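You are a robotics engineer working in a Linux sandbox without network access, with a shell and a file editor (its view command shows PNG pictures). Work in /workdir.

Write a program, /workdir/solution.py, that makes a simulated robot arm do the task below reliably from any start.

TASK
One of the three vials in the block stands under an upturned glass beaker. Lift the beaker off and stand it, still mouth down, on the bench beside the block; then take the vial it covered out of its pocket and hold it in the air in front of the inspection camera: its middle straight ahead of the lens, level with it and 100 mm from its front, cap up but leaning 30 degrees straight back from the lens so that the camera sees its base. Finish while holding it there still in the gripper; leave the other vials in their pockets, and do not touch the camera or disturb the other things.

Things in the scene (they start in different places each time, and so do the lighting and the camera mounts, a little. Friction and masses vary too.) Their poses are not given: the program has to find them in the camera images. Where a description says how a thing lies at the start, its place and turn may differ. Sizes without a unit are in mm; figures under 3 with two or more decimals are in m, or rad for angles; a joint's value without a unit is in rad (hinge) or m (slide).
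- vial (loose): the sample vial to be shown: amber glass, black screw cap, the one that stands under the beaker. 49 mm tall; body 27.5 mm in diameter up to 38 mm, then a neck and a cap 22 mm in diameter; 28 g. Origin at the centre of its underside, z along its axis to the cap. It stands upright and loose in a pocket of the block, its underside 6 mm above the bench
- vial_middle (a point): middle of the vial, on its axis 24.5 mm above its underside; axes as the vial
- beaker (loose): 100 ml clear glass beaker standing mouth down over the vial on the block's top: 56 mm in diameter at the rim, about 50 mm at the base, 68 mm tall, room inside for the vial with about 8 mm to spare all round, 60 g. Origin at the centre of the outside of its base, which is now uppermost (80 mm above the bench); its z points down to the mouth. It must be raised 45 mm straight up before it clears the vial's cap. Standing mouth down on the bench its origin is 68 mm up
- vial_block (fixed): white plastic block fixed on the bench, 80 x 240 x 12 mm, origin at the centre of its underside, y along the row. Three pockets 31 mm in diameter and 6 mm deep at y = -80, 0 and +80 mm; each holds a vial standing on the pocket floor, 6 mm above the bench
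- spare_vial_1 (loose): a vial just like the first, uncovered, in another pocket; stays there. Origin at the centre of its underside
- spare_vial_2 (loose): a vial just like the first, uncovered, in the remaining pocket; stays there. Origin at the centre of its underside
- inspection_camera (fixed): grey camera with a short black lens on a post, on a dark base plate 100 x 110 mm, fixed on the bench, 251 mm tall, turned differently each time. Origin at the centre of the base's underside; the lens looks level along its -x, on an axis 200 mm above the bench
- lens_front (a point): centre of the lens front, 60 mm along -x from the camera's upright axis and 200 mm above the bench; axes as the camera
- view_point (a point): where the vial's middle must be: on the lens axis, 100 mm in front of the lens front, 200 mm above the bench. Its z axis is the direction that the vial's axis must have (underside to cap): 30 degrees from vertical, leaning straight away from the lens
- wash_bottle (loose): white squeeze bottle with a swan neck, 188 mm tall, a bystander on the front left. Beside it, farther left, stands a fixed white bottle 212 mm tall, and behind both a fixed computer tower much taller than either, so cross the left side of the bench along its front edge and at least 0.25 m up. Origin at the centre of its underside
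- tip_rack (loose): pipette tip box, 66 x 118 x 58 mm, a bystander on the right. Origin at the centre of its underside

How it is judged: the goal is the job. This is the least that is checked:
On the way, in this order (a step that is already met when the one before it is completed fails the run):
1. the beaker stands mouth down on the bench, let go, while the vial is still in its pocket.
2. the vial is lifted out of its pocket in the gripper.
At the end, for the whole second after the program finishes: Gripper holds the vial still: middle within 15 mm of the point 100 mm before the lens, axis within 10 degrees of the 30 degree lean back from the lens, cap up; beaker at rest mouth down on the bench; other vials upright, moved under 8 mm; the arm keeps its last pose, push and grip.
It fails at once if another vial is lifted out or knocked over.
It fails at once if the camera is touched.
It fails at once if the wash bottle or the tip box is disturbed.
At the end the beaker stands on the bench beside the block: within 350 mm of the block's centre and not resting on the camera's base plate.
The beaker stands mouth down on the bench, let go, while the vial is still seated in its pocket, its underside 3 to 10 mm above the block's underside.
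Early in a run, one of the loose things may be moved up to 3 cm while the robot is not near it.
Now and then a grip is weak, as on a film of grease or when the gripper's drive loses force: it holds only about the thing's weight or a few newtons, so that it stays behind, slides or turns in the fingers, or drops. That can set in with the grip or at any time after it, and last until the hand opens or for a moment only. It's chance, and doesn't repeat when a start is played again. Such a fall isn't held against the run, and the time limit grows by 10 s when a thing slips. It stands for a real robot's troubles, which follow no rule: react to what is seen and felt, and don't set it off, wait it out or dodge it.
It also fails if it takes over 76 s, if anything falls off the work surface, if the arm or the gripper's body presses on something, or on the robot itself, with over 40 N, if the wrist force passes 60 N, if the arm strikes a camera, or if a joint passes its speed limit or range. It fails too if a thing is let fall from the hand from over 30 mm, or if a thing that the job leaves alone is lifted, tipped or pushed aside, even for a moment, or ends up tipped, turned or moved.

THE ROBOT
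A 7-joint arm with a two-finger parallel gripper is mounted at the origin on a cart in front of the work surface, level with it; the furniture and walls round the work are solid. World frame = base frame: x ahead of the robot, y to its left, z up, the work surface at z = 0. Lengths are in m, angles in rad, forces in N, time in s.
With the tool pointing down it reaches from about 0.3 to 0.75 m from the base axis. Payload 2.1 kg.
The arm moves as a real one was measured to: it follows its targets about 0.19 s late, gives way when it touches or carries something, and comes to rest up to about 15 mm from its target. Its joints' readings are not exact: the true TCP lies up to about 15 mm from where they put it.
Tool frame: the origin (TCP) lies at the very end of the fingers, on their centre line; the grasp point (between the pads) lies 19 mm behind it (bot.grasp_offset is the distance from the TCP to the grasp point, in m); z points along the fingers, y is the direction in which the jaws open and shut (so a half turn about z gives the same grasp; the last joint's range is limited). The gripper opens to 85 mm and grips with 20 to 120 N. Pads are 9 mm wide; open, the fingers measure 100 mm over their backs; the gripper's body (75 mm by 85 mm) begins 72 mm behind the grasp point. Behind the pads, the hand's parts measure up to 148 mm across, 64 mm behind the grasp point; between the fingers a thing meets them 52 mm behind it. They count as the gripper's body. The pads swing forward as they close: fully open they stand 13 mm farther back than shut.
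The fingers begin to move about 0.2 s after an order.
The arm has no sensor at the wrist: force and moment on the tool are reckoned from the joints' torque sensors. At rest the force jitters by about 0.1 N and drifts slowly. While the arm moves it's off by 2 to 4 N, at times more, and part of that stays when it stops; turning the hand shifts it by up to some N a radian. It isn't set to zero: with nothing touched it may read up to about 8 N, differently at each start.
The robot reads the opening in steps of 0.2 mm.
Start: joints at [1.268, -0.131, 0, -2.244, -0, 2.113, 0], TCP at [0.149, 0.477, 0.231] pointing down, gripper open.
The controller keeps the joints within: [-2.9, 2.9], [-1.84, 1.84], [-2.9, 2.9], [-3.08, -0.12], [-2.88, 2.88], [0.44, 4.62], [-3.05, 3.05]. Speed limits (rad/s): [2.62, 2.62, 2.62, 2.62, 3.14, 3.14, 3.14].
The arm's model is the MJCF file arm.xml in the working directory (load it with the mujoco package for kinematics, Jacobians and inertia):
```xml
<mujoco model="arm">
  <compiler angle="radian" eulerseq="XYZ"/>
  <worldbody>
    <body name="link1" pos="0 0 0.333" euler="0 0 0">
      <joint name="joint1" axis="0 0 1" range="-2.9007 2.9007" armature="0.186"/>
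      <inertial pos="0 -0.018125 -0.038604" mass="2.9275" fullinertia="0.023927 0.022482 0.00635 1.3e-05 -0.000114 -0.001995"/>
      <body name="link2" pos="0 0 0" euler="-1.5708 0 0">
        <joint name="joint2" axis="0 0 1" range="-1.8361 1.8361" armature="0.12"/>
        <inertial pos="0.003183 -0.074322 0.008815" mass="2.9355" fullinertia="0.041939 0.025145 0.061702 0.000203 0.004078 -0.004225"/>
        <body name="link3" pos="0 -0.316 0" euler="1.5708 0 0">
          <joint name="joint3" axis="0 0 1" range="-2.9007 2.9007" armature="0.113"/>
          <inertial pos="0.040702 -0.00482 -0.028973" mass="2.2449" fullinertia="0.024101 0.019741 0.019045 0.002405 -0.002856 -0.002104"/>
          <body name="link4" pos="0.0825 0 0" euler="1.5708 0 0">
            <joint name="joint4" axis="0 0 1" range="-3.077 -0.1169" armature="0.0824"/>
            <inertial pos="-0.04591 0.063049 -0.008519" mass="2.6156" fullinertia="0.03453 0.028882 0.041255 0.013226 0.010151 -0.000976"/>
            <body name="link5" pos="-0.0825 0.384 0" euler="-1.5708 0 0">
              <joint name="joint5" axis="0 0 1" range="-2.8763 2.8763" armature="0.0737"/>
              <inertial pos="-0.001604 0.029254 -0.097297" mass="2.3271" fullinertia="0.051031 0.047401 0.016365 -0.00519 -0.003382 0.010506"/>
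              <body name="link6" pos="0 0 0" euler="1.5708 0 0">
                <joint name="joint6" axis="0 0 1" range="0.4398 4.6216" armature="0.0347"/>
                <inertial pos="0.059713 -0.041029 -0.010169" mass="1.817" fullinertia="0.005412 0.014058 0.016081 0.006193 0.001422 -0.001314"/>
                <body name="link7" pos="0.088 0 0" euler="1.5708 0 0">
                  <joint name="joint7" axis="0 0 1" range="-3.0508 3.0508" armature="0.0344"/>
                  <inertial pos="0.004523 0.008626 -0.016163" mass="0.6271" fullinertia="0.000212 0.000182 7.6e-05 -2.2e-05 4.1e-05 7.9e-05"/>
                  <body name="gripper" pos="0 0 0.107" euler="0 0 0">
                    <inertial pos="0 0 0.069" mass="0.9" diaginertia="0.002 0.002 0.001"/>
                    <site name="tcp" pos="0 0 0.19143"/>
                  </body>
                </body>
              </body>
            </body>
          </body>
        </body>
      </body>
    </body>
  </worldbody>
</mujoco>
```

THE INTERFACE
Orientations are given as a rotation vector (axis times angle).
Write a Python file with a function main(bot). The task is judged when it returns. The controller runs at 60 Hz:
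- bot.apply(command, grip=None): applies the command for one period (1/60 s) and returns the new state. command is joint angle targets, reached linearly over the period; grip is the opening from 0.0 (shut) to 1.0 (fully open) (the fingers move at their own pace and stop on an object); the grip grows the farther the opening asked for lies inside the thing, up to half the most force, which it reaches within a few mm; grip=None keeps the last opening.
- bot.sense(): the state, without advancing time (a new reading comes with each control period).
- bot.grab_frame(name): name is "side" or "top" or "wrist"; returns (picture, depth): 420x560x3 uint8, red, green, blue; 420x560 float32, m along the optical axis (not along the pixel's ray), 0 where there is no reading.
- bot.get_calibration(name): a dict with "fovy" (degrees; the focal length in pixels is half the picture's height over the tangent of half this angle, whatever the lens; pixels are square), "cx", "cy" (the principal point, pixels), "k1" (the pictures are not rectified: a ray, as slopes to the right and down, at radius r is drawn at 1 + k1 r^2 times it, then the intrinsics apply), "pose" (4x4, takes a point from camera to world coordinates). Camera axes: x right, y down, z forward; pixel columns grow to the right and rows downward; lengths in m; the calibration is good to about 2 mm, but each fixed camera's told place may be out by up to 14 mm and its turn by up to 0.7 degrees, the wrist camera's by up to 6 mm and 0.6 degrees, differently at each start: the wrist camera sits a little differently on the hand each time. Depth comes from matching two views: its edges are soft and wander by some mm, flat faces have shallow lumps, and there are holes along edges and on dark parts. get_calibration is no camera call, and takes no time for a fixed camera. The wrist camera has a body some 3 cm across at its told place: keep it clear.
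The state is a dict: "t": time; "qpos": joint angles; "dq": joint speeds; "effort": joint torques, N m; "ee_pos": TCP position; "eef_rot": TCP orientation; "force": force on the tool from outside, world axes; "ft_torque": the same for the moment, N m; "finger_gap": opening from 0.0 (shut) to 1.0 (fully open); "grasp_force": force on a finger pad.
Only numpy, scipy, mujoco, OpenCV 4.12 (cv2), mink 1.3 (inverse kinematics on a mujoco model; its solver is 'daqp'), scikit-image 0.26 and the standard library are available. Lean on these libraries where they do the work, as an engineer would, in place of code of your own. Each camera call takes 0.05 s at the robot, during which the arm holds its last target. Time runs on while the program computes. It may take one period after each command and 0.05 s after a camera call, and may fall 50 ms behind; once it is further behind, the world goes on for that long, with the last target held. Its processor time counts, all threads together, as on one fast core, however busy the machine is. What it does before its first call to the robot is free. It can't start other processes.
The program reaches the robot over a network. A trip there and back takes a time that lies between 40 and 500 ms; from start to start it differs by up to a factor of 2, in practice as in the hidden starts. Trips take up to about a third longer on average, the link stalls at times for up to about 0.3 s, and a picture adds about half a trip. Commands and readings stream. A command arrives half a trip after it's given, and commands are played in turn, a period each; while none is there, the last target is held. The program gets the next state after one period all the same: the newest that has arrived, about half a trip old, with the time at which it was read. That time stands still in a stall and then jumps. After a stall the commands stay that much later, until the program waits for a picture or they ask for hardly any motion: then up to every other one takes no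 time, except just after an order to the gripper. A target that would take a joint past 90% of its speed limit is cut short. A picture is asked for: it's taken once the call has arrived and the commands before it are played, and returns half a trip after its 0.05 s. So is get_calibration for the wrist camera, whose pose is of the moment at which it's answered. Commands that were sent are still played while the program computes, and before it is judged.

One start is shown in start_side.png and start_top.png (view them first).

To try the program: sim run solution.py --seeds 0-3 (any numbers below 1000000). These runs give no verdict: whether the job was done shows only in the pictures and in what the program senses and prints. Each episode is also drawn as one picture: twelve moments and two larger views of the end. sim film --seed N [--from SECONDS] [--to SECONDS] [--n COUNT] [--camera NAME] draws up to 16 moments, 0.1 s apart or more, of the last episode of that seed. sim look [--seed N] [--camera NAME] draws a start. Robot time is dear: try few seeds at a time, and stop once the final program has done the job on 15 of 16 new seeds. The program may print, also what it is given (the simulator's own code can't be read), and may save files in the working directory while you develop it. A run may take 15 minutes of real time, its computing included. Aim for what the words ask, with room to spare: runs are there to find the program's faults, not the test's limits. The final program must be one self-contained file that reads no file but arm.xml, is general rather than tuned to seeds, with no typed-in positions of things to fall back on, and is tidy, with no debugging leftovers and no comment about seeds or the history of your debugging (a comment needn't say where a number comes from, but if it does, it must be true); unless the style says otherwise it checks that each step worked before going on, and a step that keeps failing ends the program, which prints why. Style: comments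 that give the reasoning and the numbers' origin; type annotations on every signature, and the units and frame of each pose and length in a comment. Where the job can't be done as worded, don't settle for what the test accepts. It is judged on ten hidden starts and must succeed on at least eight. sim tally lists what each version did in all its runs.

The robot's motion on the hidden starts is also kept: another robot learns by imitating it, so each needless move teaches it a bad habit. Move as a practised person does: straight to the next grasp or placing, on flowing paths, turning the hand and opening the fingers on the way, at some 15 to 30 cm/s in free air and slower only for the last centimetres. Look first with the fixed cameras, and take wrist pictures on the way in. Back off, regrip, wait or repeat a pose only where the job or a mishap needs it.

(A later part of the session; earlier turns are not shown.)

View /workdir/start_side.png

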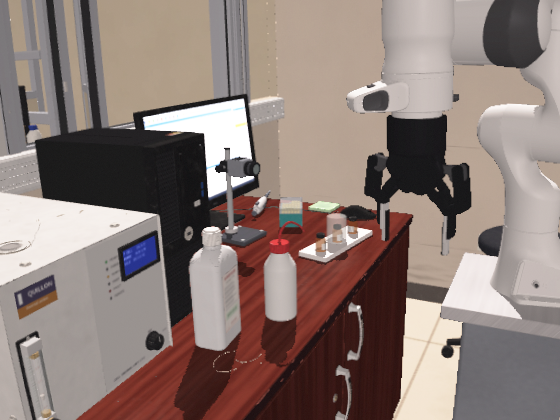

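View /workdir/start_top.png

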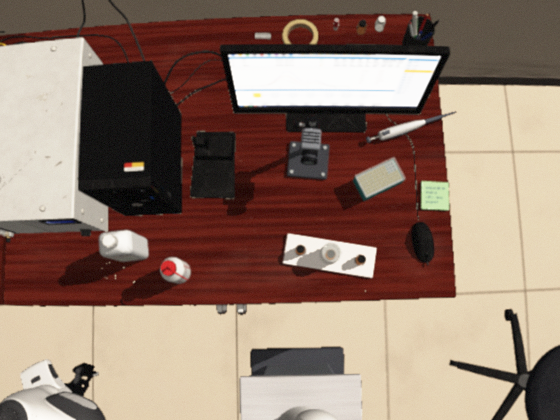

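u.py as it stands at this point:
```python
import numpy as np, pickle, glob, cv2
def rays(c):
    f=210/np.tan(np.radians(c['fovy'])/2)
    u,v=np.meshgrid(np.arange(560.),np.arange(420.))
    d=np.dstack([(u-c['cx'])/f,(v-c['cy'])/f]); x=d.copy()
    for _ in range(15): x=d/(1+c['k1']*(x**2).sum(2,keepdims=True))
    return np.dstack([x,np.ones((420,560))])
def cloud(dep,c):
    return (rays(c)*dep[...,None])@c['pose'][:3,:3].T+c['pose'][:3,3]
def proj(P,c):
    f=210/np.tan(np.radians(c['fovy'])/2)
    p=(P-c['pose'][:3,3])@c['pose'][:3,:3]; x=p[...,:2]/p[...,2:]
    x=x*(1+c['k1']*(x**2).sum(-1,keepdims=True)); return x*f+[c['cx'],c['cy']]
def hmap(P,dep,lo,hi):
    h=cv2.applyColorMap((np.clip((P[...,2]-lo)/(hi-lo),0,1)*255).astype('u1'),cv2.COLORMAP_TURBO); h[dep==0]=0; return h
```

```bash
cd /workdir; cat > p1.py <<'E'
"""Uncover a vial and show it to the inspection camera.

The top camera maps the bench once. The wrist camera then measures each thing from just
above it, and at the end the inspection camera's base plate and the vial in the fingers.

Lengths are in m, angles in rad, forces in N and times in s. A pose is a 4x4 matrix. Frames:
  joint frame  the base frame as the joints' readings have it, up to 15 mm from the truth
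  bench frame  the base frame as the top camera has it, levelled so that the bench is z = 0
  tool frame   origin at the TCP, z along the fingers, y along the jaws' travel
  thing frame  origin at the middle of the vial or beaker, z up when it stands as it should
Poses and points are in the bench frame unless a comment says otherwise.
"""
from __future__ import annotations

from dataclasses import dataclass
from typing import Any, Callable, Sequence

import cv2
import mink
import mujoco
import numpy as np
from scipy import ndimage
from scipy.interpolate import CubicSpline
from scipy.optimize import least_squares
from scipy.spatial import cKDTree
from scipy.spatial.transform import Rotation

Array = np.ndarray

cv2.setNumThreads(1)  # the time of all threads is charged, so more of them gain nothing
MODEL = mujoco.MjModel.from_xml_path("arm.xml")
PERIOD = 1 / 60
UP = np.array([0.0, 0.0, 1.0])
TRIES = 4  # per step, before the program gives up

# Sizes from the task's description (m).
FULL_GAP = 0.085
BLOCK_HALF = np.array([0.040, 0.120])  # along the block's x and y
PLATE_HALF = np.array([0.050, 0.055])  # along the inspection camera's x and y
SLAB_TOP = 0.012  # of the block; the plate measures the same in the depth pictures
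POCKET_FLOOR = 0.006
POCKETS_Y = (-0.080, 0.0, 0.080)  # along the block's y
VIEW_POINT = np.array([-0.160, 0.0, 0.200])  # inspection camera's frame: 60 + 100 mm ahead
VIEW_LEAN = np.radians(30)


class Failure(Exception):
    """A step cannot be done; the text says why."""


@dataclass(frozen=True)
class Thing:
    """A body of revolution and how to hold it. Lengths in m, in the thing frame."""

    name: str
    height: float
    width: float  # diameter where it is gripped
    outline: tuple[tuple[float, float], ...]  # (radius, z) along its surface
    pinch: float  # z of the point on its axis that the fingers' centre line passes through
    reach: float  # how far the TCP goes past that point
    lift: float  # straight rise that frees it


# The fingertips stop 8 mm above the block, so 23 mm of pad lie on the body.
# The lift is the pocket's 6 mm and room to round the corner.
VIAL = Thing("vial", 0.049, 0.0275,
             ((0, -0.0245), (0.01375, -0.0245), (0.01375, 0.0115), (0.011, 0.0145),
              (0.011, 0.0245), (0, 0.0245)), pinch=0.0, reach=0.0105, lift=0.045)
# The whole pad lies on the wall. The lift is the 45 mm that clear the cap, 15 mm to spare
# and 15 mm to round the corner.
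BEAKER = Thing("beaker", 0.068, 0.051,
               ((0.028, -0.034), (0.0255, -0.029), (0.025, 0.034), (0, 0.034)),
               pinch=0.010, reach=0.015, lift=0.075)


# ---------------------------------------------------------------------------- geometry

def make_pose(rotation: Array, position: Sequence[float] | Array) -> Array:
    """Pose(s) from rotation matrices and positions (m); leading axes broadcast."""
    lead = np.broadcast_shapes(rotation.shape[:-2], np.shape(position)[:-1])
    pose = np.zeros(lead + (4, 4))
    pose[..., :3, :3], pose[..., :3, 3], pose[..., 3, 3] = rotation, position, 1.0
    return pose


def turn(axis: str, angle: float) -> Array:
    """Rotation matrix for an angle (rad) about a coordinate axis."""
    return Rotation.from_euler(axis, angle).as_matrix()


def shifted(pose: Array, offset: Array) -> Array:
    """The pose moved by an offset (m) given in the pose's parent frame."""
    return make_pose(pose[:3, :3], pose[:3, 3] + offset)


def at_least(pose: Array, height: float) -> Array:
    """The pose, raised to a height (m) above the bench if it is lower."""
    return shifted(pose, UP * max(0.0, height - pose[2, 3]))


def out_of(pose: Array, points: Array) -> Array:
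    """Points (m) from a pose's own frame to its parent frame."""
    return points @ pose[:3, :3].T + pose[:3, 3]


def into(pose: Array, points: Array) -> Array:
    """Points (m) from a pose's parent frame to its own frame."""
    return (points - pose[:3, 3]) @ pose[:3, :3]


def angle_between(a: Array, b: Array) -> float:
    """Angle (rad) between two unit vectors."""
    return float(np.arccos(np.clip(a @ b, -1, 1)))


def turn_between(a: Array, b: Array) -> Array:
    """Angle (rad) of the turn between poses; leading axes broadcast."""
    trace = (a[..., :3, :3] * b[..., :3, :3]).sum((-1, -2))
    return np.arccos(np.clip((trace - 1) / 2, -1, 1))


def with_axis(pose: Array, axis: Array) -> Array:
    """The pose, turned about its origin by the least that puts its z along an axis."""
    swing = Rotation.align_vectors(axis, pose[:3, 2])[0].as_matrix()
    return make_pose(swing @ pose[:3, :3], pose[:3, 3])


def slab_distance(pose: Array, half: Array, points: Array) -> Array:
    """How far (m) points lie outside a slab's rectangle, seen from above; negative inside."""
    return (np.abs(into(pose, points)[..., :2]) - half).max(-1)


def surface_distance(thing: Thing, pose: Array, points: Array) -> Array:
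    """Distance (m) of points from the thing's surface, negative on its inner side."""
    local = into(pose, points)
    flat = np.column_stack([np.hypot(local[:, 0], local[:, 1]), local[:, 2]])
    corners = np.array(thing.outline)
    edges = np.diff(corners, axis=0)
    offsets = flat[:, None] - corners[:-1]
    offsets -= np.clip((offsets * edges).sum(2) / (edges ** 2).sum(1), 0, 1)[..., None] * edges
    lengths = np.hypot(offsets[..., 0], offsets[..., 1])
    signed = np.copysign(lengths, offsets[..., 0] * edges[:, 1] - offsets[..., 1] * edges[:, 0])
    return signed[np.arange(len(points)), lengths.argmin(1)]


def surface_points(thing: Thing, pose: Array) -> Array:
    """A sparse cover (m) of the thing's wall, for clearance checks."""
    radius, end = thing.width / 2, thing.height / 2
    return out_of(pose, np.array([[radius * np.cos(a), radius * np.sin(a), z]
                                  for a in np.arange(12) * np.pi / 6 for z in (-end, 0, end)]))


def thinned(points: Array, count: int) -> Array:
    """About that many of the points, evenly picked."""
    return points[::max(1, len(points) // count)]


# -------------------------------------------------------------------------- perception

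def pixel_rays(calibration: dict[str, Any]) -> Array:
    """Each pixel's ray in the camera's frame, scaled to a depth of 1."""
    focal = 210 / np.tan(np.radians(calibration["fovy"]) / 2)
    x, y = np.meshgrid(np.float32((np.arange(560) - calibration["cx"]) / focal),
                       np.float32((np.arange(420) - calibration["cy"]) / focal))
    radii = np.linspace(0, 1.3, 200)  # past the picture's corners, and still one-to-one
    stretch = 1 + calibration["k1"] * radii ** 2
    scale = np.float32(np.interp(np.hypot(x, y), radii * stretch, 1 / stretch))
    return np.dstack([x * scale, y * scale, np.ones_like(x)])


class View:
    """One picture as a point (m) per pixel, levelled on the bench that it shows."""

    def __init__(self, colour: Array, depth: Array, rays: Array, told: Array) -> None:
        """told is the camera's pose as far as it is known before levelling."""
        self.colour, self.rays, self.valid = colour, rays, depth > 0
        local = rays * depth[..., None]
        self.levelling = self._level(out_of(told, local[::5, ::5][self.valid[::5, ::5]]))
        self.pose = self.levelling @ told
        self.points = out_of(np.float32(self.pose), local.reshape(-1, 3)).reshape(local.shape)
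        self.height = np.where(self.valid, self.points[..., 2], -1.0)

    @staticmethod
    def _level(points: Array) -> Array:
        """The small motion (a pose) that puts the commonest plane near z = 0 onto it."""
        points = points[np.abs(points[:, 2]) < 0.035]  # more than the told poses can be out by
        if len(points) < 300:
            return np.eye(4)
        middle = np.append(points[:, :2].mean(0), 0.0)
        terms = np.column_stack([points[:, :2] - middle[:2], np.ones(len(points))])
        plane = least_squares(lambda p: terms @ p - points[:, 2], [0, 0, np.median(points[:, 2])],
                              jac=lambda p: terms.copy(), loss="cauchy", f_scale=0.002).x
        rotation = Rotation.from_rotvec([-plane[1], plane[0], 0]).as_matrix()
        return make_pose(rotation, middle - rotation @ (middle + UP * plane[2]))

    def on_plane(self, mask: Array, height: float) -> Array:
        """Where (m) the masked pixels' rays cross the level plane at a height (m)."""
        rays = self.rays[mask] @ self.pose[:3, :3].T
        return self.pose[:3, 3] + rays * (height - self.pose[2, 3]) / rays[:, 2:]

    def band(self, low: float, high: float) -> Array:
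        """Mask of the pixels between two heights (m)."""
        return (self.height > low) & (self.height < high)


def grown(mask: Array, pixels: int) -> Array:
    """The mask, widened all round."""
    return cv2.dilate(np.uint8(mask), np.ones((2 * pixels + 1,) * 2, np.uint8)) > 0


def blobs(mask: Array, least: int) -> list[Array]:
    """Masks of the connected parts with at least so many pixels, largest first."""
    _, labels, stats, _ = cv2.connectedComponentsWithStats(np.uint8(mask))
    areas = stats[1:, cv2.CC_STAT_AREA]
    return [labels == i + 1 for i in np.argsort(-areas) if areas[i] >= least]


def footprint(points: Array) -> tuple[Array, Array]:
    """Pose on the bench of a patch of points, x along its length, and its x and y size (m)."""
    along = np.linalg.eigh(np.cov(points[:, :2].T))[1][:, 1]
    along *= np.copysign(1, along @ points[:, :2].mean(0))  # away from the robot
    rotation = turn("z", np.arctan2(along[1], along[0]))
    low, high = np.percentile(points @ rotation, [0.5, 99.5], axis=0)
    return make_pose(rotation, rotation @ ((low + high) / 2) * [1, 1, 0]), (high - low)[:2]


def fit_slab(view: View, edge: Array, foot: float, guess: Array, half: Array) -> Array | None:
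    """Pose of the block or plate from its edge pixels, or None if too few of them fit.

    An edge pixel's ray meets a near side at the height foot (m), or grazes the top of a far
    side; whichever crossing lies farther in is the one on the outline.
    """
    low, top = view.on_plane(edge, foot), view.on_plane(edge, SLAB_TOP)
    near = np.abs(slab_distance(guess, half, low)) < 0.035  # arm's and camera's errors together
    low, top = thinned(low[near], 400), thinned(top[near], 400)
    if len(low) < 40:
        return None

    def pose(p: Array) -> Array:
        return guess @ make_pose(turn("z", p[2]), [p[0], p[1], 0])

    def misses(p: Array) -> Array:
        """p[3] (m) takes up the even widening that blur causes."""
        slab = pose(p)
        return np.minimum(slab_distance(slab, half, low), slab_distance(slab, half, top)) - p[3]

    found = np.zeros(4)
    pull = np.array([0.2, 0.2, 0.02, 3.0])  # holds at the guess whatever no edge fixes
    for scale in (0.008, 0.0015):
        found = least_squares(
            lambda p: np.append(scale * np.arctan(misses(p) / scale), pull * p), found,
            x_scale=[1, 1, 10, 1], method="lm", ftol=1e-4).x
    return pose(found) if (np.abs(misses(found)) < 0.003).mean() > 0.35 else None


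def fit_slab_in_depth(view: View, guess: Array, half: Array) -> Array | None:
    """Pose of the block or plate in a wrist picture, from the pixels half way up its sides."""
    edge = view.band(0.004, 0.008) & ~grown(view.height > 0.02, 4)
    return fit_slab(view, edge, SLAB_TOP / 2, guess, half)


def fit_thing(thing: Thing, points: Array, guess: Array, free: list[int]) -> tuple[Array, float]:
    """Pose of a thing that fits points (m), and the share of them within 1.5 mm of it.

    free picks what may change: 0 to 2 shifts along, 3 and 4 turns about the guess's axes.
    """
    points = thinned(points, 300)

    def pose(p: Array) -> Array:
        change = np.zeros(6)
        change[free] = p
        return guess @ make_pose(Rotation.from_rotvec(change[3:]).as_matrix(), change[:3])

    def softened(p: Array) -> Array:
        """The stray points along depth edges must count for little."""
        return np.arctan(surface_distance(thing, pose(p), points) / scale)

    found = np.zeros(len(free))
    for scale in (0.008, 0.0015):
        found = least_squares(softened, found, x_scale=np.array([1, 1, 1, 40, 40])[free],
                              method="lm", ftol=1e-3).x
    return pose(found), float((np.abs(surface_distance(thing, pose(found), points)) < 0.0015).mean())


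def fit_any_pose(thing: Thing, points: Array, heading: Array) -> tuple[Array, float]:
    """As fit_thing, for a thing that may stand, lean, lie or be upside down.

    heading is a level rotation that settles the spin, which a round thing does not show.
    """
    top = np.percentile(points[:, 2], 95)
    crown = points[points[:, 2] > top - 0.004].mean(0)
    standing = make_pose(heading, [crown[0], crown[1], top - thing.height / 2])
    upright = fit_thing(thing, points, standing, [0, 1, 2])
    if upright[1] > 0.85 and top > thing.height - 0.004:
        return upright
    patch, _ = footprint(points[points[:, 2] > top - 0.005])  # the ridge, if it lies
    lying = make_pose(heading, patch[:3, 3] + UP * (top - thing.width / 2))
    guesses = [with_axis(lying, sign * patch[:3, 0]) for sign in (1, -1)]
    if top > thing.height - 0.006:
        guesses += [standing, with_axis(standing, -UP)]
    fits = [fit_thing(thing, points, guess, [0, 1, 2, 3, 4]) for guess in guesses]
    return min(fits, key=lambda fit: np.minimum(
        np.abs(surface_distance(thing, fit[0], points)), 0.003).mean())


def mount_error(depth: Array, rays: Array, mount: Array) -> Array:
    """How far (m, tool frame) the wrist camera shows the fully open fingers from where they are.

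    mount is the camera's told pose in the tool frame.
    """
    points = out_of(mount, rays[240:] * depth[240:, :, None])  # the hand fills the lower rows
    hand = (depth[240:] > 0) & (points[..., 2] < 0.005) & (points[..., 0] < 0.02)
    # The knuckles' flat sides are the nearest faces. In the depth pictures they lie 13 mm
    # before the side of the pads, which are 9 mm wide.
    knuckles = hand & (np.abs(points[..., 2] + 0.078) < 0.010)
    pad_side = np.percentile(points[knuckles][:, 0], 12) + 0.013
    directions = rays[240:][hand] @ mount[:3, :3].T
    outline = mount[:3, 3] + directions * (pad_side - mount[0, 3]) / directions[:, :1]
    tips = []
    for side in (-1, 1):
        finger = outline[np.abs(side * outline[:, 1] - 0.046) < 0.016]
        end = np.sort(finger[:, 2])[-8]  # skips a few stray pixels
        tips.append([finger[np.abs(finger[:, 2] - end + 0.003) < 0.003, 1].mean(), end])
    middle, end = np.mean(tips, axis=0)
    # Open fingers end 13 mm behind the TCP. The mount is out by 6 mm and 0.6 degrees at most.
    return np.clip([pad_side + 0.0045, middle, end + 0.013], -0.008, 0.008)


class Scene:
    """What the top camera shows at the start."""

    def __init__(self, view: View) -> None:
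        colour = np.float32(view.colour)
        bench = view.band(-0.005, 0.005)
        # Block and plate are grey or white and the wood is not; saturation ignores shadows.
        red, green, blue = cv2.split(colour)
        darkest = np.minimum(np.minimum(red, green), blue)
        saturation = 1 - (darkest + 1) / (np.maximum(np.maximum(red, green), blue) + 1)
        grey = saturation < 0.55 * np.median(saturation[bench])
        edge = grey & grown(~grey, 1) & ~grown(view.height > 0.03, 1) & view.band(-0.01, 0.02)
        white = grey & (darkest > 3 * np.median(darkest[bench])) & view.band(0.003, 0.10)

        self.block = self._find_block(view, white, edge)
        self.camera = self._find_camera(view, edge)
        self.heading = self.camera[:3, :3]  # the hand faces this way throughout if it can

        # The beaker's base is 80 mm up and far wider than a cap.
        pockets = out_of(self.block, np.array([[0, y, 0] for y in POCKETS_Y]))
        crowns = view.points[view.band(0.066, 0.095)][:, :2]
        counts = [(np.linalg.norm(crowns - p[:2], axis=1) < 0.035).sum() for p in pockets]
        if max(counts) < 50:
            raise Failure("no beaker is seen on the block")
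        covered = int(np.argmax(counts))
        self.spares = [make_pose(self.heading, p + UP * (POCKET_FLOOR + VIAL.height / 2))
                       for p in pockets]
        self.poses = {  # where each thing was last known to be
            VIAL: self.spares.pop(covered),
            BEAKER: make_pose(self.heading, pockets[covered] + UP * (SLAB_TOP + BEAKER.height / 2))}

        raised = view.points[view.band(0.009, 0.6)]
        raised = raised[np.linalg.norm(raised[:, :2] - self.block[:2, 3], axis=1) < 0.55]
        raised = raised[slab_distance(self.block, BLOCK_HALF, raised) > 0.010]
        cells = np.int64(np.floor(raised / 0.012)) @ [1, 1000, 1000000]
        self.others = raised[np.unique(cells, return_index=True)[1]]  # a point per 12 mm cube
        self.bench = view.points[bench & ~grown(view.height > 0.02, 1)][:, :2]  # bare bench, xy
        ahead = np.abs(self.bench[:, 1] - self.block[1, 3]) < 0.2
        self.front_edge = float(np.percentile(self.bench[ahead, 0], 0.5))  # its x (m)

    @staticmethod
    def _find_block(view: View, white: Array, edge: Array) -> Array:
        """Pose of the block: the low white patch of its size."""
        for blob in blobs(white, 800):
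            pose, size = footprint(view.on_plane(blob & view.band(0.003, 0.02), SLAB_TOP)
                                   if (blob & view.band(0.003, 0.02)).sum() > 400
                                   else view.points[blob])
            if np.abs(size[::-1] - 2 * BLOCK_HALF).max() < 0.03:
                guess = pose @ make_pose(turn("z", np.pi / 2), [0, 0, 0])
                fitted = fit_slab(view, edge, 0.0, guess, BLOCK_HALF)
                return guess if fitted is None else fitted
        raise Failure("the vial block is not seen")

    @staticmethod
    def _find_camera(view: View, edge: Array) -> Array:
        """Pose of the inspection camera, whose lens is taken to be the end nearer the robot.

        Its head is the patch at lens height that is no flank of something taller. In the depth
        pictures it is about 120 x 60 mm and lies over the middle of the plate.
        """
        taller = grown(view.height > 0.275, 2)
        patches = [footprint(view.points[blob]) for blob in blobs(view.band(0.185, 0.275), 250)
                   if not (blob & taller).any()]
        misfits = [np.abs(size - [0.12, 0.06]).max() for _, size in patches]
        if not patches or min(misfits) > 0.04:
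            raise Failure("the inspection camera is not seen")
        guess = patches[int(np.argmin(misfits))][0]
        fitted = fit_slab(view, edge, 0.0, guess, PLATE_HALF)
        return guess if fitted is None else fitted

    def view_pose(self) -> Array:
        """Pose that the vial must have at the end."""
        return self.camera @ make_pose(turn("y", -VIEW_LEAN), VIEW_POINT)

    def obstacles(self, handled: Thing) -> Array:
        """Rows of x, y, z and the room (m) that the hand should leave round that point."""
        # The top camera sees only the head's top, so lens and post are drawn in. The lens
        # barrel is about 40 mm across in the pictures, the post 40 mm behind the origin.
        head = [[x, y, z] for x in np.linspace(-0.06, 0.05, 8)
                for y in (-0.02, 0, 0.02) for z in (0.18, 0.20, 0.22)]
        post = [[0.04, 0, z] for z in np.linspace(0.02, 0.251, 12)]
        tall = self.others[self.others[:, 2] > 0.025]
        groups = [(out_of(self.camera, np.array(head + post)), 0.030),  # twice the arm's error
                  # Bystanders may have been moved by 30 mm since the picture.
                  (tall[slab_distance(self.camera, PLATE_HALF, tall) > 0.03], 0.040)]
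        groups += [(surface_points(VIAL, pose), 0.008) for pose in self.spares]
        if handled is VIAL:
            groups.append((surface_points(BEAKER, self.poses[BEAKER]), 0.010))
        return np.vstack([np.column_stack([p, np.full(len(p), room)]) for p, room in groups])

    def free_spots(self, thing: Thing, start: Array) -> list[Array]:
        """Poses, best first, in which a thing now at start (m) can stand on bare bench."""
        cell, count = 0.004, 130  # a map that reaches 260 mm each way from the block
        corner = self.block[:2, 3] - cell * count / 2
        index = np.int64((self.bench - corner) // cell)
        bare = np.zeros((count, count), bool)
        bare[tuple(index[((index >= 0) & (index < count)).all(1)].T)] = True
        room = ndimage.distance_transform_edt(ndimage.binary_closing(bare, np.ones((3, 3)))) * cell
        spots = corner + (np.argwhere(room > thing.width / 2 + 0.020) + 0.5) * cell
        spots = spots[spots[:, 0] > self.front_edge + 0.055]
        # The hand needs room between vial and beaker, more of it along the jaws' travel.
        other = self.poses[BEAKER if thing is VIAL else VIAL][:2, 3]
        apart = (spots - other) @ self.heading[:2, :2] / [0.088, 0.120]
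        spots = spots[np.linalg.norm(apart, axis=1) > 1]

        ways = spots - start[:2]
        cost = np.linalg.norm(ways, axis=1) + 0.15 * ways[:, 0]  # rather away from the camera
        for spare in self.spares:  # nothing is carried over a vial that it could fall on
            to_spare = spare[:2, 3] - start[:2]
            share = np.clip(ways @ to_spare / (ways ** 2).sum(1), 0, 1)
            cost += 5 * np.maximum(0, 0.06 - np.linalg.norm(ways * share[:, None] - to_spare, axis=1))
        chosen = []
        while len(chosen) < 5 and np.isfinite(cost).any():
            spot = spots[cost.argmin()]
            chosen.append(make_pose(self.heading, [*spot, thing.height / 2]))
            cost[np.linalg.norm(spots - spot, axis=1) < 0.04] = np.inf
        if not chosen:
            raise Failure(f"there is no room for the {thing.name} beside the block")
        return chosen

    def loose_patches(self, view: View, thing: Thing, hand: Array) -> list[Array]:
        """Patches of points (m) that nothing else explains, nearest to the thing's last place first.

        hand is the tool's pose in the picture.
        """
        # Soft depth edges trail off along the rays, far more steeply than a wall that is seen.
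        step = cv2.morphologyEx(np.where(view.valid, view.height, cv2.dilate(view.height, None)),
                                cv2.MORPH_GRADIENT, np.ones((3, 3), np.uint8))
        mask = view.band(0.016, 0.115) & (step < 0.04 * view.pose[2, 3])
        points = view.points[mask]
        keep = hand_distance(into(hand, points), FULL_GAP, solid=False) > 0.004
        keep &= np.isinf(cKDTree(self.others).query(points, distance_upper_bound=0.014)[0])
        for spare in self.spares:
            keep &= np.linalg.norm(points[:, :2] - spare[:2, 3], axis=1) > 0.021
        if thing is VIAL:
            keep &= np.linalg.norm(points[:, :2] - self.poses[BEAKER][:2, 3], axis=1) > 0.034
        mask[mask] = keep
        # A pixel's width (m) on the bench sets how many pixels a third of the thing's end covers.
        pixel = view.pose[2, 3] * float(view.rays[210, 281, 0] - view.rays[210, 280, 0])
        patches = [view.points[blob] for blob in blobs(mask, int((thing.width / pixel) ** 2 / 4))]
        patches = [p for p in patches if footprint(p)[1][0] < 1.5 * thing.height]
        last = self.poses[thing][:2, 3]
        return sorted(patches, key=lambda p: np.linalg.norm(p[:, :2].mean(0) - last))


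E
cat > p2.py <<'E'
# ------------------------------------------------------------------------------ motion

@dataclass(frozen=True)
class Leg:
    """One stretch of a path."""

    pose: Array  # of the tool at its end
    speed: float = 0.34  # at its fastest (m/s); the mean is a little over half of that
    blend: float = 0.0  # the next leg sets in when so much (m) of this one is left
    gap: float | None = None  # opening (m) ordered as it begins


def eased(share: Array) -> Array:
    """Minimum-jerk progress, 0 to 1, for a share of the time."""
    share = np.clip(share, 0, 1)
    return share ** 3 * (10 - 15 * share + 6 * share ** 2)


def timed_path(start: Array, legs: Sequence[Leg]) -> tuple[Array, Array, list[float]]:
    """Times (s), tool poses and each leg's starting time; the legs overlap to round corners."""
    ends = [start] + [leg.pose for leg in legs]
    shifts = [b[:3, 3] - a[:3, 3] for a, b in zip(ends, ends[1:])]
    turns = [Rotation.from_matrix(b[:3, :3] @ a[:3, :3].T).as_rotvec()
             for a, b in zip(ends, ends[1:])]
    lengths, angles = np.linalg.norm(shifts, axis=1), np.linalg.norm(turns, axis=1)
    # A minimum-jerk move peaks at 1.875 d/T and 5.77 d/T^2. Allowed: 1 m/s^2, 1.3 rad/s, 4 rad/s^2.
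    spans = [max(1.875 * d / leg.speed, np.sqrt(5.77 * d), 1.875 * a / 1.3,
                 np.sqrt(5.77 * a / 4), 0.3) for leg, d, a in zip(legs, lengths, angles)]
    shares = np.linspace(0, 0.5, 30)
    begins = [0.0]
    for i, leg in enumerate(legs[:-1]):
        overlap = spans[i] * np.interp(leg.blend, lengths[i] * eased(shares), shares)
        begins.append(begins[-1] + spans[i] - min(overlap, 0.6 * spans[i + 1]))
    total = begins[-1] + spans[-1]
    times = np.linspace(0, total, max(10, int(total * 12)))
    poses = np.repeat(start[None], len(times), axis=0)
    for begin, span, shift, rotvec in zip(begins, spans, shifts, turns):
        progress = eased((times - begin) / span)[:, None]
        poses[:, :3, 3] += progress * shift
        poses[:, :3, :3] = Rotation.from_rotvec(progress * rotvec).as_matrix() @ poses[:, :3, :3]
    return times, poses, begins


class Arm:
    """Moves the tool along paths in the bench frame.

    The arm acts like springs and dampers, in the joints and at the flange, pulling against dry
    friction. The targets lead the path by the stretch that the springs need to drive it.
    """

    # Fitted to recorded free motions of this arm.
    JOINT_SPRING = np.array([40, 30, 50, 25, 35, 25, 10.0])  # N m/rad
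    JOINT_DAMPER = np.array([6.0, 7.5, 7.0, 6.3, 4.5, 2.7, 1.3])  # N m s/rad
    FLANGE_SPRING = np.repeat([376, 13.1], 3)  # N/m, N m/rad
    FLANGE_DAMPER = np.repeat([34.4, 1.87], 3)  # N s/m, N m s/rad
    FRICTION = np.array([0.6, 0.86, 0.6, 0.69, 0.70, 0.59, 0.37])  # N m
    LOAD = np.array([0.0, -0.95, 0.0, 0.37, 0.0, 0.13, 0.0])  # N m, left uncompensated
    SPEED_LIMIT = np.array([2.62, 2.62, 2.62, 2.62, 3.14, 3.14, 3.14])  # rad/s, as given

    def __init__(self, bot: Any) -> None:
        self.bot = bot
        self.state = bot.sense()
        self.command = np.array(self.state["qpos"])
        self.frame = np.eye(4)  # pose of the joint frame in the bench frame, near the hand
        self.trip = 0.0  # of the network (s)
        self._data = mujoco.MjData(MODEL)
        self._config = mink.Configuration(MODEL)
        self._limits = [mink.ConfigurationLimit(MODEL, min_distance_from_limits=0.06)]
        self._reach = mink.FrameTask("tcp", "site", position_cost=1.0, orientation_cost=0.3,
                                     lm_damping=0.05)
        # The spare freedom keeps the upper arm and the forearm from rolling.
        self._posture = mink.PostureTask(MODEL, cost=np.array([0, 0, 4e-3, 0, 3e-3, 0, 0]))
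        self._posture.set_target(np.zeros(7))

    @property
    def pose(self) -> Array:
        """The tool's pose at the last reading."""
        rotation = Rotation.from_rotvec(self.state["eef_rot"]).as_matrix()
        return self.frame @ make_pose(rotation, self.state["ee_pos"])

    @property
    def gap(self) -> float:
        """The opening (m) at the last reading."""
        return self.state["finger_gap"] * FULL_GAP

    def solve(self, poses: Array) -> Array | None:
        """Joint angles along tool poses, from where the arm is; None if one is out of reach."""
        self._config.update(np.clip(self.state["qpos"], *(MODEL.jnt_range + [0.06, -0.06]).T))
        angles = []
        for pose in np.linalg.inv(self.frame) @ poses:
            self._reach.set_target(mink.SE3.from_matrix(pose))
            for _ in range(25):
                step = mink.solve_ik(self._config, [self._reach, self._posture], 1.0, "daqp",
                                     damping=1e-6, limits=self._limits)
                self._config.integrate_inplace(step, 1.0)
                if np.abs(step).max() < 0.003:
                    break
            error = self._reach.compute_error(self._config)
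            if np.linalg.norm(error[:3]) > 0.002 or np.linalg.norm(error[3:]) > 0.02:
                return None
            angles.append(self._config.q)
        return np.array(angles)

    def _lead(self, angles: Array, speeds: Array, accelerations: Array, sliding: Array) -> Array:
        """How far (rad) the targets must lie from the joints to give them this motion."""
        data, jacobian, inertial = self._data, np.zeros((6, 7)), np.zeros(7)
        data.qpos[:] = angles
        mujoco.mj_fwdPosition(MODEL, data)
        mujoco.mj_jacBody(MODEL, data, jacobian[:3], jacobian[3:], MODEL.body("gripper").id)
        mujoco.mj_mulM(MODEL, data, inertial, accelerations)
        torque = (inertial + self.JOINT_DAMPER * speeds + self.FRICTION * sliding + self.LOAD
                  + jacobian.T @ (self.FLANGE_DAMPER * (jacobian @ speeds)))
        spring = np.diag(self.JOINT_SPRING) + (jacobian.T * self.FLANGE_SPRING) @ jacobian
        return np.linalg.solve(spring, torque)

    def step(self, gap: float | None = None) -> None:
        """Send the current target for one period, and a new opening (m) if given."""
        self.state = self.bot.apply(self.command, None if gap is None else gap / FULL_GAP)

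    def wait(self, seconds: float, until: Callable[[], bool] = lambda: False) -> bool:
        """Hold still until the condition is met (True) or the readings are so much (s) later."""
        end = self.state["t"] + seconds
        while not until():
            if self.state["t"] >= end:
                return False
            self.step()
        return True

    def is_still(self) -> bool:
        """Whether all joints are slower than 0.03 rad/s, about 1 mm in a picture's 0.05 s."""
        return bool(np.abs(self.state["dq"]).max() < 0.03)

    def settle(self) -> None:
        """Wait until the readings show the end of the last move."""
        self.wait(self.trip)
        self.wait(1.0, self.is_still)

    def move(self, legs: Sequence[Leg], alarm: Callable[[], bool] = lambda: False) -> bool:
        """Follow a path; on an alarm, brake along it within 0.25 s and return False."""
        times, poses, begins = timed_path(self.pose, legs)
        angles = self.solve(poses)
        if angles is None:
            raise Failure("a path leaves the arm's reach")
        angles += (self.state["qpos"] - angles[0]) * (1 - eased(times / times[-1]))[:, None]
        path = CubicSpline(times, angles, bc_type="clamped")
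        rate = full_rate = 1 / max(1.0, (np.abs(path(times, 1)) / self.SPEED_LIMIT).max() / 0.6)
        orders = [(begin, leg.gap) for begin, leg in zip(begins, legs) if leg.gap is not None]
        window = np.linspace(-0.05, 0.05, 7)  # s; spreads friction's reversals over some periods
        clock, braking = window[0], False
        while clock < times[-1] + window[-1] and rate > 0:
            braking = braking or alarm()
            slowing = full_rate / 0.25 if braking else 0.0
            rate = max(0.0, rate - slowing * PERIOD)
            clock += rate * PERIOD
            now = np.clip(clock, 0, times[-1])
            nearby = path(np.clip(clock + window, 0, times[-1]), 1) * rate
            acceleration = (nearby[-1] - nearby[0]) * rate / np.ptp(window)
            self.command = path(now) + self._lead(path(now), path(now, 1) * rate, acceleration,
                                                  np.tanh(nearby / 0.002).mean(0))
            self.step(orders.pop(0)[1] if orders and orders[0][0] <= now and not braking else None)
        return not braking


# ---------------------------------------------------------------------------- planning

def hand_distance(points: Array, gap: float, solid: bool = True) -> Array:
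    """Distance (m) of points in the tool frame from the hand at an opening (m).

    Unless solid, the fingers end where fully open ones do. Gripper and camera are sized from
    the description, the wrist and its handle from the side camera's depth picture.
    """
    fingers = gap / 2 + 0.014
    boxes = np.float32([  # lowest and highest corner
        [[-0.010, -fingers, -0.060], [0.010, fingers, 0.0 if solid else -0.004]],
        [[-0.020, -0.074, -0.125], [0.020, 0.074, -0.058]],  # knuckles
        [[-0.038, -0.043, -0.190], [0.038, 0.043, -0.091]],  # body
        [[-0.100, -0.032, -0.190], [-0.064, 0.004, -0.154]],  # wrist camera
        [[-0.050, -0.050, -0.340], [0.050, 0.050, -0.185]],  # wrist
        [[0.000, 0.000, -0.240], [0.085, 0.085, -0.185]]])  # handle
    x, y, z = np.ascontiguousarray(np.moveaxis(points, -1, 0), np.float32)
    squares = [sum((v - np.clip(v, a, b)) ** 2 for v, a, b in zip((x, y, z), low, high))
               for low, high in boxes]
    return np.sqrt(np.min(squares, axis=0))


def between(poses: Sequence[Array]) -> Array:
    """Tool poses at most 25 mm and 0.2 rad apart along straight lines through the given ones."""
    parts = [poses[0][None]]
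    for a, b in zip(poses, poses[1:]):
        shift = b[:3, 3] - a[:3, 3]
        rotvec = Rotation.from_matrix(b[:3, :3] @ a[:3, :3].T).as_rotvec()
        count = 1 + int(max(np.linalg.norm(shift) / 0.025, np.linalg.norm(rotvec) / 0.2))
        shares = np.arange(1, count + 1)[:, None] / count
        parts.append(make_pose(Rotation.from_rotvec(shares * rotvec).as_matrix() @ a[:3, :3],
                               a[:3, 3] + shares * shift))
    return np.concatenate(parts)


def clearance(poses: Sequence[Array], gap: float, obstacles: Array) -> float:
    """The hand's least room along tool poses, as a share of the room wanted; gap in m."""
    least = np.inf
    for pose in between(poses):
        local = into(pose, obstacles[:, :3])
        near = np.hypot(local[:, 0], local[:, 1]) < 0.165  # the handle's tip and the most room
        if near.any():
            least = min(least, (hand_distance(local[near], gap) / obstacles[near, 3]).min())
    return float(least)


def open_gap(thing: Thing) -> float:
    """Opening (m) that leaves 11 mm on each side of the thing."""
    return thing.width + 0.022


def hover_over(thing: Thing, pose: Array, grasp: Array) -> Array:
    """Tool pose straight above a grasp, the fingertips 35 mm clear of the thing at a pose."""
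    return at_least(grasp, max(pose[2, 3] + thing.height / 2 + 0.035, 0.090))


def carry_path(thing: Thing, start: Array, end: Array, lift: float) -> list[Leg]:
    """Legs between two tool poses: up by lift (m), across, and down if it ends at the bench."""
    lifted = shifted(start, UP * lift)
    if end[2, 3] > 0.12:
        # With the TCP 105 mm up, the vial's base passes over the beaker and the other vials.
        return [Leg(at_least(lifted, 0.115), 0.25, blend=0.035), Leg(end, 0.28)]
    return [Leg(lifted, 0.20, blend=0.015),
            Leg(at_least(end, min(lifted[2, 3], 0.12)), 0.28, blend=0.018),
            Leg(shifted(end, -0.0015 * UP), 0.16)]  # a light press, so that it is not let fall


SPINS = make_pose(np.array([turn("z", a) for a in np.arange(24) * np.pi / 12]), [0, 0, 0])
HAND_DOWN = turn("x", np.pi)


def grips(thing: Thing) -> tuple[Array, Array]:
    """Tool poses in the thing frame, and their tilts (rad).

    A tilt about the jaws' line leaves the pads flat on the wall. Small tilts lean the hand
    away from the lens; large ones take a thing that has fallen over.
    """
    tilts = np.radians([0, 10, 20, 30, 45, 60, -15, -30, -45, -60])
    rotations = np.array([turn("y", -tilt) @ HAND_DOWN for tilt in tilts])
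    tilted = make_pose(rotations, UP * thing.pinch + rotations[:, :, 2] * thing.reach)
    return (SPINS[:, None] @ tilted).reshape(-1, 4, 4), np.tile(tilts, len(SPINS))


class Planner:
    """Chooses the grasps and end poses that turn the hand least and keep it clear."""

    LEAST_ROOM = 0.4  # share of the wanted room that will do when no choice has all of it

    def __init__(self, arm: Arm, scene: Scene) -> None:
        self.arm, self.scene = arm, scene

    def end_pose(self, thing: Thing, start: Array, grip: Array, goals: Sequence[Array],
                 lift: float) -> tuple[Array | None, float]:
        """Tool pose that brings the held thing from start to one of its goals, and the clearance.

        grip is the tool's pose in the thing frame and lift (m) the first rise. The thing is
        round, so it may arrive with any spin.
        """
        obstacles = self.scene.obstacles(thing)
        ends = (np.array(goals)[:, None] @ SPINS @ grip).reshape(-1, 4, 4)
        cost = turn_between(start, ends) + 0.3 * np.repeat(np.arange(len(goals)), len(SPINS))
        cost += 2 * (1 + ends[:, 2, 2])  # a leaning hand folds the arm up
        order = [i for i in np.argsort(cost) if ends[i, 2, 2] < -0.55]
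        best, most = None, 0.0
        for end in ends[order[:8]]:
            poses = [start] + [leg.pose for leg in carry_path(thing, start, end, lift)]
            room = clearance(poses, open_gap(thing), obstacles)
            if room > most and self._reachable(poses):
                best, most = end, room
                if room >= 1:
                    break
        return best, most

    def _reachable(self, poses: Sequence[Array]) -> bool:
        """Whether the arm can pass through the tool poses from where it is."""
        return self.arm.solve(between([self.arm.pose, *poses])[::-4][::-1]) is not None

    def grip(self, thing: Thing, goals: Sequence[Array]) -> Array:
        """Tool pose in the thing frame with which it can be taken and brought to a goal."""
        pose, obstacles = self.scene.poses[thing], self.scene.obstacles(thing)
        choices, tilts = grips(thing)
        grasps = pose @ choices
        easy = make_pose(self.scene.heading @ HAND_DOWN, [0, 0, 0])
        cost = turn_between(easy, grasps) + 0.7 * np.abs(tilts) + 4 * np.abs(grasps[:, 2, 1])
        # The hand comes from above, its jaws about level so that neither finger meets the bench.
        order = [i for i in np.argsort(cost) if grasps[i, 2, 2] < -0.65 and abs(grasps[i, 2, 1]) < 0.2]
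        best, most = None, self.LEAST_ROOM
        for i in order[:60]:
            room = clearance([hover_over(thing, pose, grasps[i]), grasps[i]], open_gap(thing), obstacles)
            if room > most:
                room = min(room, self.end_pose(thing, grasps[i], choices[i], goals, thing.lift)[1])
            if room > most:
                best, most = choices[i], room
                if room >= 1:
                    break
        if best is None:
            raise Failure(f"the {thing.name} cannot be taken without touching something")
        return best


E
cat > t1.py <<'E'
import time,pickle,glob,sys
from u import proj
exec(open('p1.py').read().replace('from __future__ import annotations','')+open('p2.py').read())
np.set_printoptions(suppress=True,linewidth=200,precision=1)
def d(p): return None if p is None else np.r_[p[:3,3]*1000,np.degrees(np.arctan2(p[1,0],p[0,0]))]
class B:
    def __init__(s,st): s.s=st
    def sense(s): return s.s
for f in sorted(glob.glob('d/g_*')):
    o=pickle.load(open(f,'rb'));im,dep,c=o['top'];t=time.process_time()
    sc=Scene(View(im,dep,pixel_rays(c),c['pose']));t1=time.process_time();a=Arm(B(o['s']));pl=Planner(a,sc)
    sp=sc.free_spots(BEAKER,sc.poses[BEAKER][:3,3]);g=pl.grip(BEAKER,sp);t2=time.process_time();b=sc.poses[BEAKER];sc.poses[BEAKER]=sp[0];g2=pl.grip(VIAL,[sc.view_pose()])
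    im,dep,c=o['wrist'];mount=np.linalg.inv(a.pose)@c['pose']
    print(d(sc.block),d(sc.camera),d(sp[0])-d(b),*[Rotation.from_matrix(x[:3,:3]@HAND_DOWN).as_euler('ZYX',degrees=True) for x in(g,g2)],np.diff([t,t1,t2,time.process_time()])*1000,mount_error(dep,pixel_rays(c),mount)*1000)
for f in sorted(glob.glob('d/e_*')):
    L,F=pickle.load(open(f,'rb'));_,im,dep,c,s,_=F[0];sc=Scene(View(im,dep,pixel_rays(c),c['pose']));print(f,d(sc.block),d(sc.camera),d(sc.poses[BEAKER]))
    rays=pixel_rays(F[1][3]);E=[mount_error(F[i][2],rays,mount) for i in(1,2,3)];print(np.array(E).ravel()*1000)
    fr=np.eye(4)
    for i in(2,3,4,5):
        _,im,dep,c,s,_=F[i];a=Arm(B(s));a.frame=fr;t=time.process_time();v=View(im,dep,rays,a.pose@shifted(mount,-E[2]));a.frame=v.levelling@fr;t1=time.process_time()
        b=fit_slab_in_depth(v,sc.block,BLOCK_HALF);t2=time.process_time();fr=a.frame=shifted(a.frame,sc.block[:3,3]-b[:3,3]);v=View(im,dep,rays,a.pose@shifted(mount,-E[2]));t3=time.process_time()
        P=sc.loose_patches(v,BEAKER,a.pose);t4=time.process_time();p,q=fit_any_pose(BEAKER,P[0],sc.heading)
        print('  ',d(b)-d(sc.block),len(P),d(p)-d(sc.poses[BEAKER]),round(q,2),np.diff([t,t1,t2,t3,t4,time.process_time()])*1000,d(fit_slab_in_depth(v,sc.camera,PLATE_HALF)) if i==5 else '')
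        for s_ in sc.spares:
            pts=v.points[v.band(.016,.06)];pts=pts[np.linalg.norm(pts[:,:2]-s_[:2,3],axis=1)<.02]
            if len(pts)>100: p,q=fit_thing(VIAL,pts,s_,[0,1,2]);print('        vial',into(b,p[:3,3]-sc.block[:3,3]+b[:3,3])*1000,round(q,2))
E
OMP_NUM_THREADS=1 OPENBLAS_NUM_THREADS=1 python t1.py
```

```text
[516.2 -75.    0.  160.3] [719.6 -11.1   0.   16.1] [-90.   2. -12.   0.] [ 0.  0. -0.] [ 0.  0. -0.] [37.3 14.4  8.1] [8.  0.2 6.3]
[497.6 -74.6   0.  161.1] [705.4 -85.1   0.    6.5] [-90.  -2. -12.   0.] [ 0.  0. -0.] [ 0.  0. -0.] [38.3 14.3  8.2] [ 7.7 -0.5  4.2]
[590.8 -83.    0.   -5.7] [716.3 -61.1   0.   -8.7] [-85.9  22.4 -12.    0. ] [ -0. -20.  -0.] [ -0. -20.  -0.] [31.8 73.6 38.2] [4.3 1.4 4.4]
[493.5  14.6   0.   24.6] [698.7  30.5   0.   -4.9] [-90.  -2. -12.   0.] [ 0.  0. -0.] [ 0.  0. -0.] [44.4 15.1  8.7] [6.8 5.2 4.3]
[504.5  75.6   0.  171.9] [659.2  22.3   0.   14.9] [-90.7   1.2 -12.    0. ] [  0. -10.  -0.] [  0. -10.  -0.] [41.4 71.5 57.9] [ 0.4 -0.3  8. ]
[480.2  -3.4   0.  158.9] [696.   68.2   0.    6. ] [-90.   6. -12.   0.] [ 0.  0. -0.] [ 0.  0. -0.] [32.7 14.9  8.8] [3.8 0.9 8. ]
d/e_0.494.pkl [493.5  14.6   0.   24.6] [698.7  30.5   0.   -4.9] [493.5  14.6  46.   -4.9]
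[6.8 5.4 4.8 6.8 5.3 4.8 6.8 5.3 4.7]
   [ 15.2 -24.2   0.    0.1] 1 [ 1.6 -0.5  0.2  0. ] 0.99 [7.  5.  5.2 8.2 4.6] 
        vial [ -0.  -79.7  29.8] 0.88
        vial [ 1.4 80.6 30.2] 0.94
   [-0.9  1.4  0.   0.1] 1 [ 1.8 -0.1  0.2  0. ] 0.97 [6.7 5.  5.3 6.7 4. ] 
        vial [  0.4 -79.4  41.2] 0.69
        vial [ 1.1 80.3 30.2] 0.92
   [-0.1  0.1  0.   0.2] 1 [ 1.7 -0.3  0.3  0. ] 0.98 [5.6 4.4 5.  6.8 5.7] 
        vial [  0.8 -80.3  29.9] 0.92
        vial [ 1.2 80.2 30. ] 0.96
   [-2.3  2.7  0.   0.1] 2 [ 1.4 -0.2  0.4  0. ] 0.99 [ 5.9  6.4  5.9 14.7  4.4] [698.1  32.2   0.   -5. ]
        vial [  0.9 -80.   30. ] 0.91
        vial [ 0.5 80.2 30.2] 0.93
d/e_0.517.pkl [516.2 -75.    0.  160.3] [719.6 -11.1   0.   16.1] [516.2 -75.   46.   16.1]
[ 8.   0.2  6.1  8.  -0.   7.3  8.  -0.1  6.8]
   [-6.4 -9.9  0.  -0.2] 1 [2.5 0.1 0.1 0. ] 0.97 [13.7  6.6  6.8  7.6  4.5] 
        vial [ -0.1 -79.8  29.9] 0.91
        vial [-1.6 80.1 29.9] 0.87
   [-0.6  0.6  0.   0.1] 1 [2.5 0.8 0.1 0. ] 0.99 [10.   5.4 10.   8.   4.5] 
        vial [ -0.3 -80.4  29.8] 0.89
        vial [-1.2 79.8 30.1] 0.94
   [0.1 0.3 0.  0.1] 1 [2.4 0.3 0.2 0. ] 0.98 [5.7 5.1 5.4 7.9 4.2] 
        vial [ -0.4 -80.1  29.9] 0.93
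        vial [-1.2 79.8 30.1] 0.94
   [-1.9  3.7  0.   0.4] 1 [2.4 0.7 0.1 0. ] 0.98 [ 7.3  6.3  5.2 14.6  3.9] [718.4  -9.8   0.   15.7]
        vial [ -1.1 -80.8  29.8] 0.91
        vial [-0.7 79.8 29.8] 0.94
d/e_0.597.pkl [590.8 -83.    0.   -5.7] [716.3 -61.1   0.   -8.7] [598.7  -3.4  46.   -8.7]
[4.3 1.  4.4 4.3 1.  3.9 4.4 0.8 4.6]
   [ 3.1  6.9  0.  -0.1] 2 [-1.6  0.7  0.6  0. ] 0.99 [ 7.6  7.3  6.7 14.3  4.5] 
        vial [  0.3 -80.3  30. ] 0.92
        vial [ 0.2 -0.6 30.4] 0.92
   [-1.4  1.8  0.   0. ] 1 [-1.2  0.4  0.3  0. ] 0.99 [ 6.3  6.6  5.1 11.8  4.4] 
        vial [  0.6 -80.8  29.8] 0.94
        vial [ 0.9 -0.6 29.8] 0.94
   [0.1 0.1 0.  0.1] 1 [-1.2  0.3  0.3  0. ] 0.99 [ 4.9  5.5  5.1 13.   4.3] 
        vial [  0.4 -80.9  29.9] 0.96
        vial [ 0.8 -0.9 29.9] 0.92
   [-0.3 -2.3  0.  -0.1] 2 [-0.9 -0.   0.8  0. ] 0.99 [ 6.1  6.1  4.8 13.9  3.8] [717.2 -61.3   0.   -9.6]
        vial [  0.5 -80.5  30.2] 0.92
        vial [ 0.8  0.3 30.4] 0.9
```

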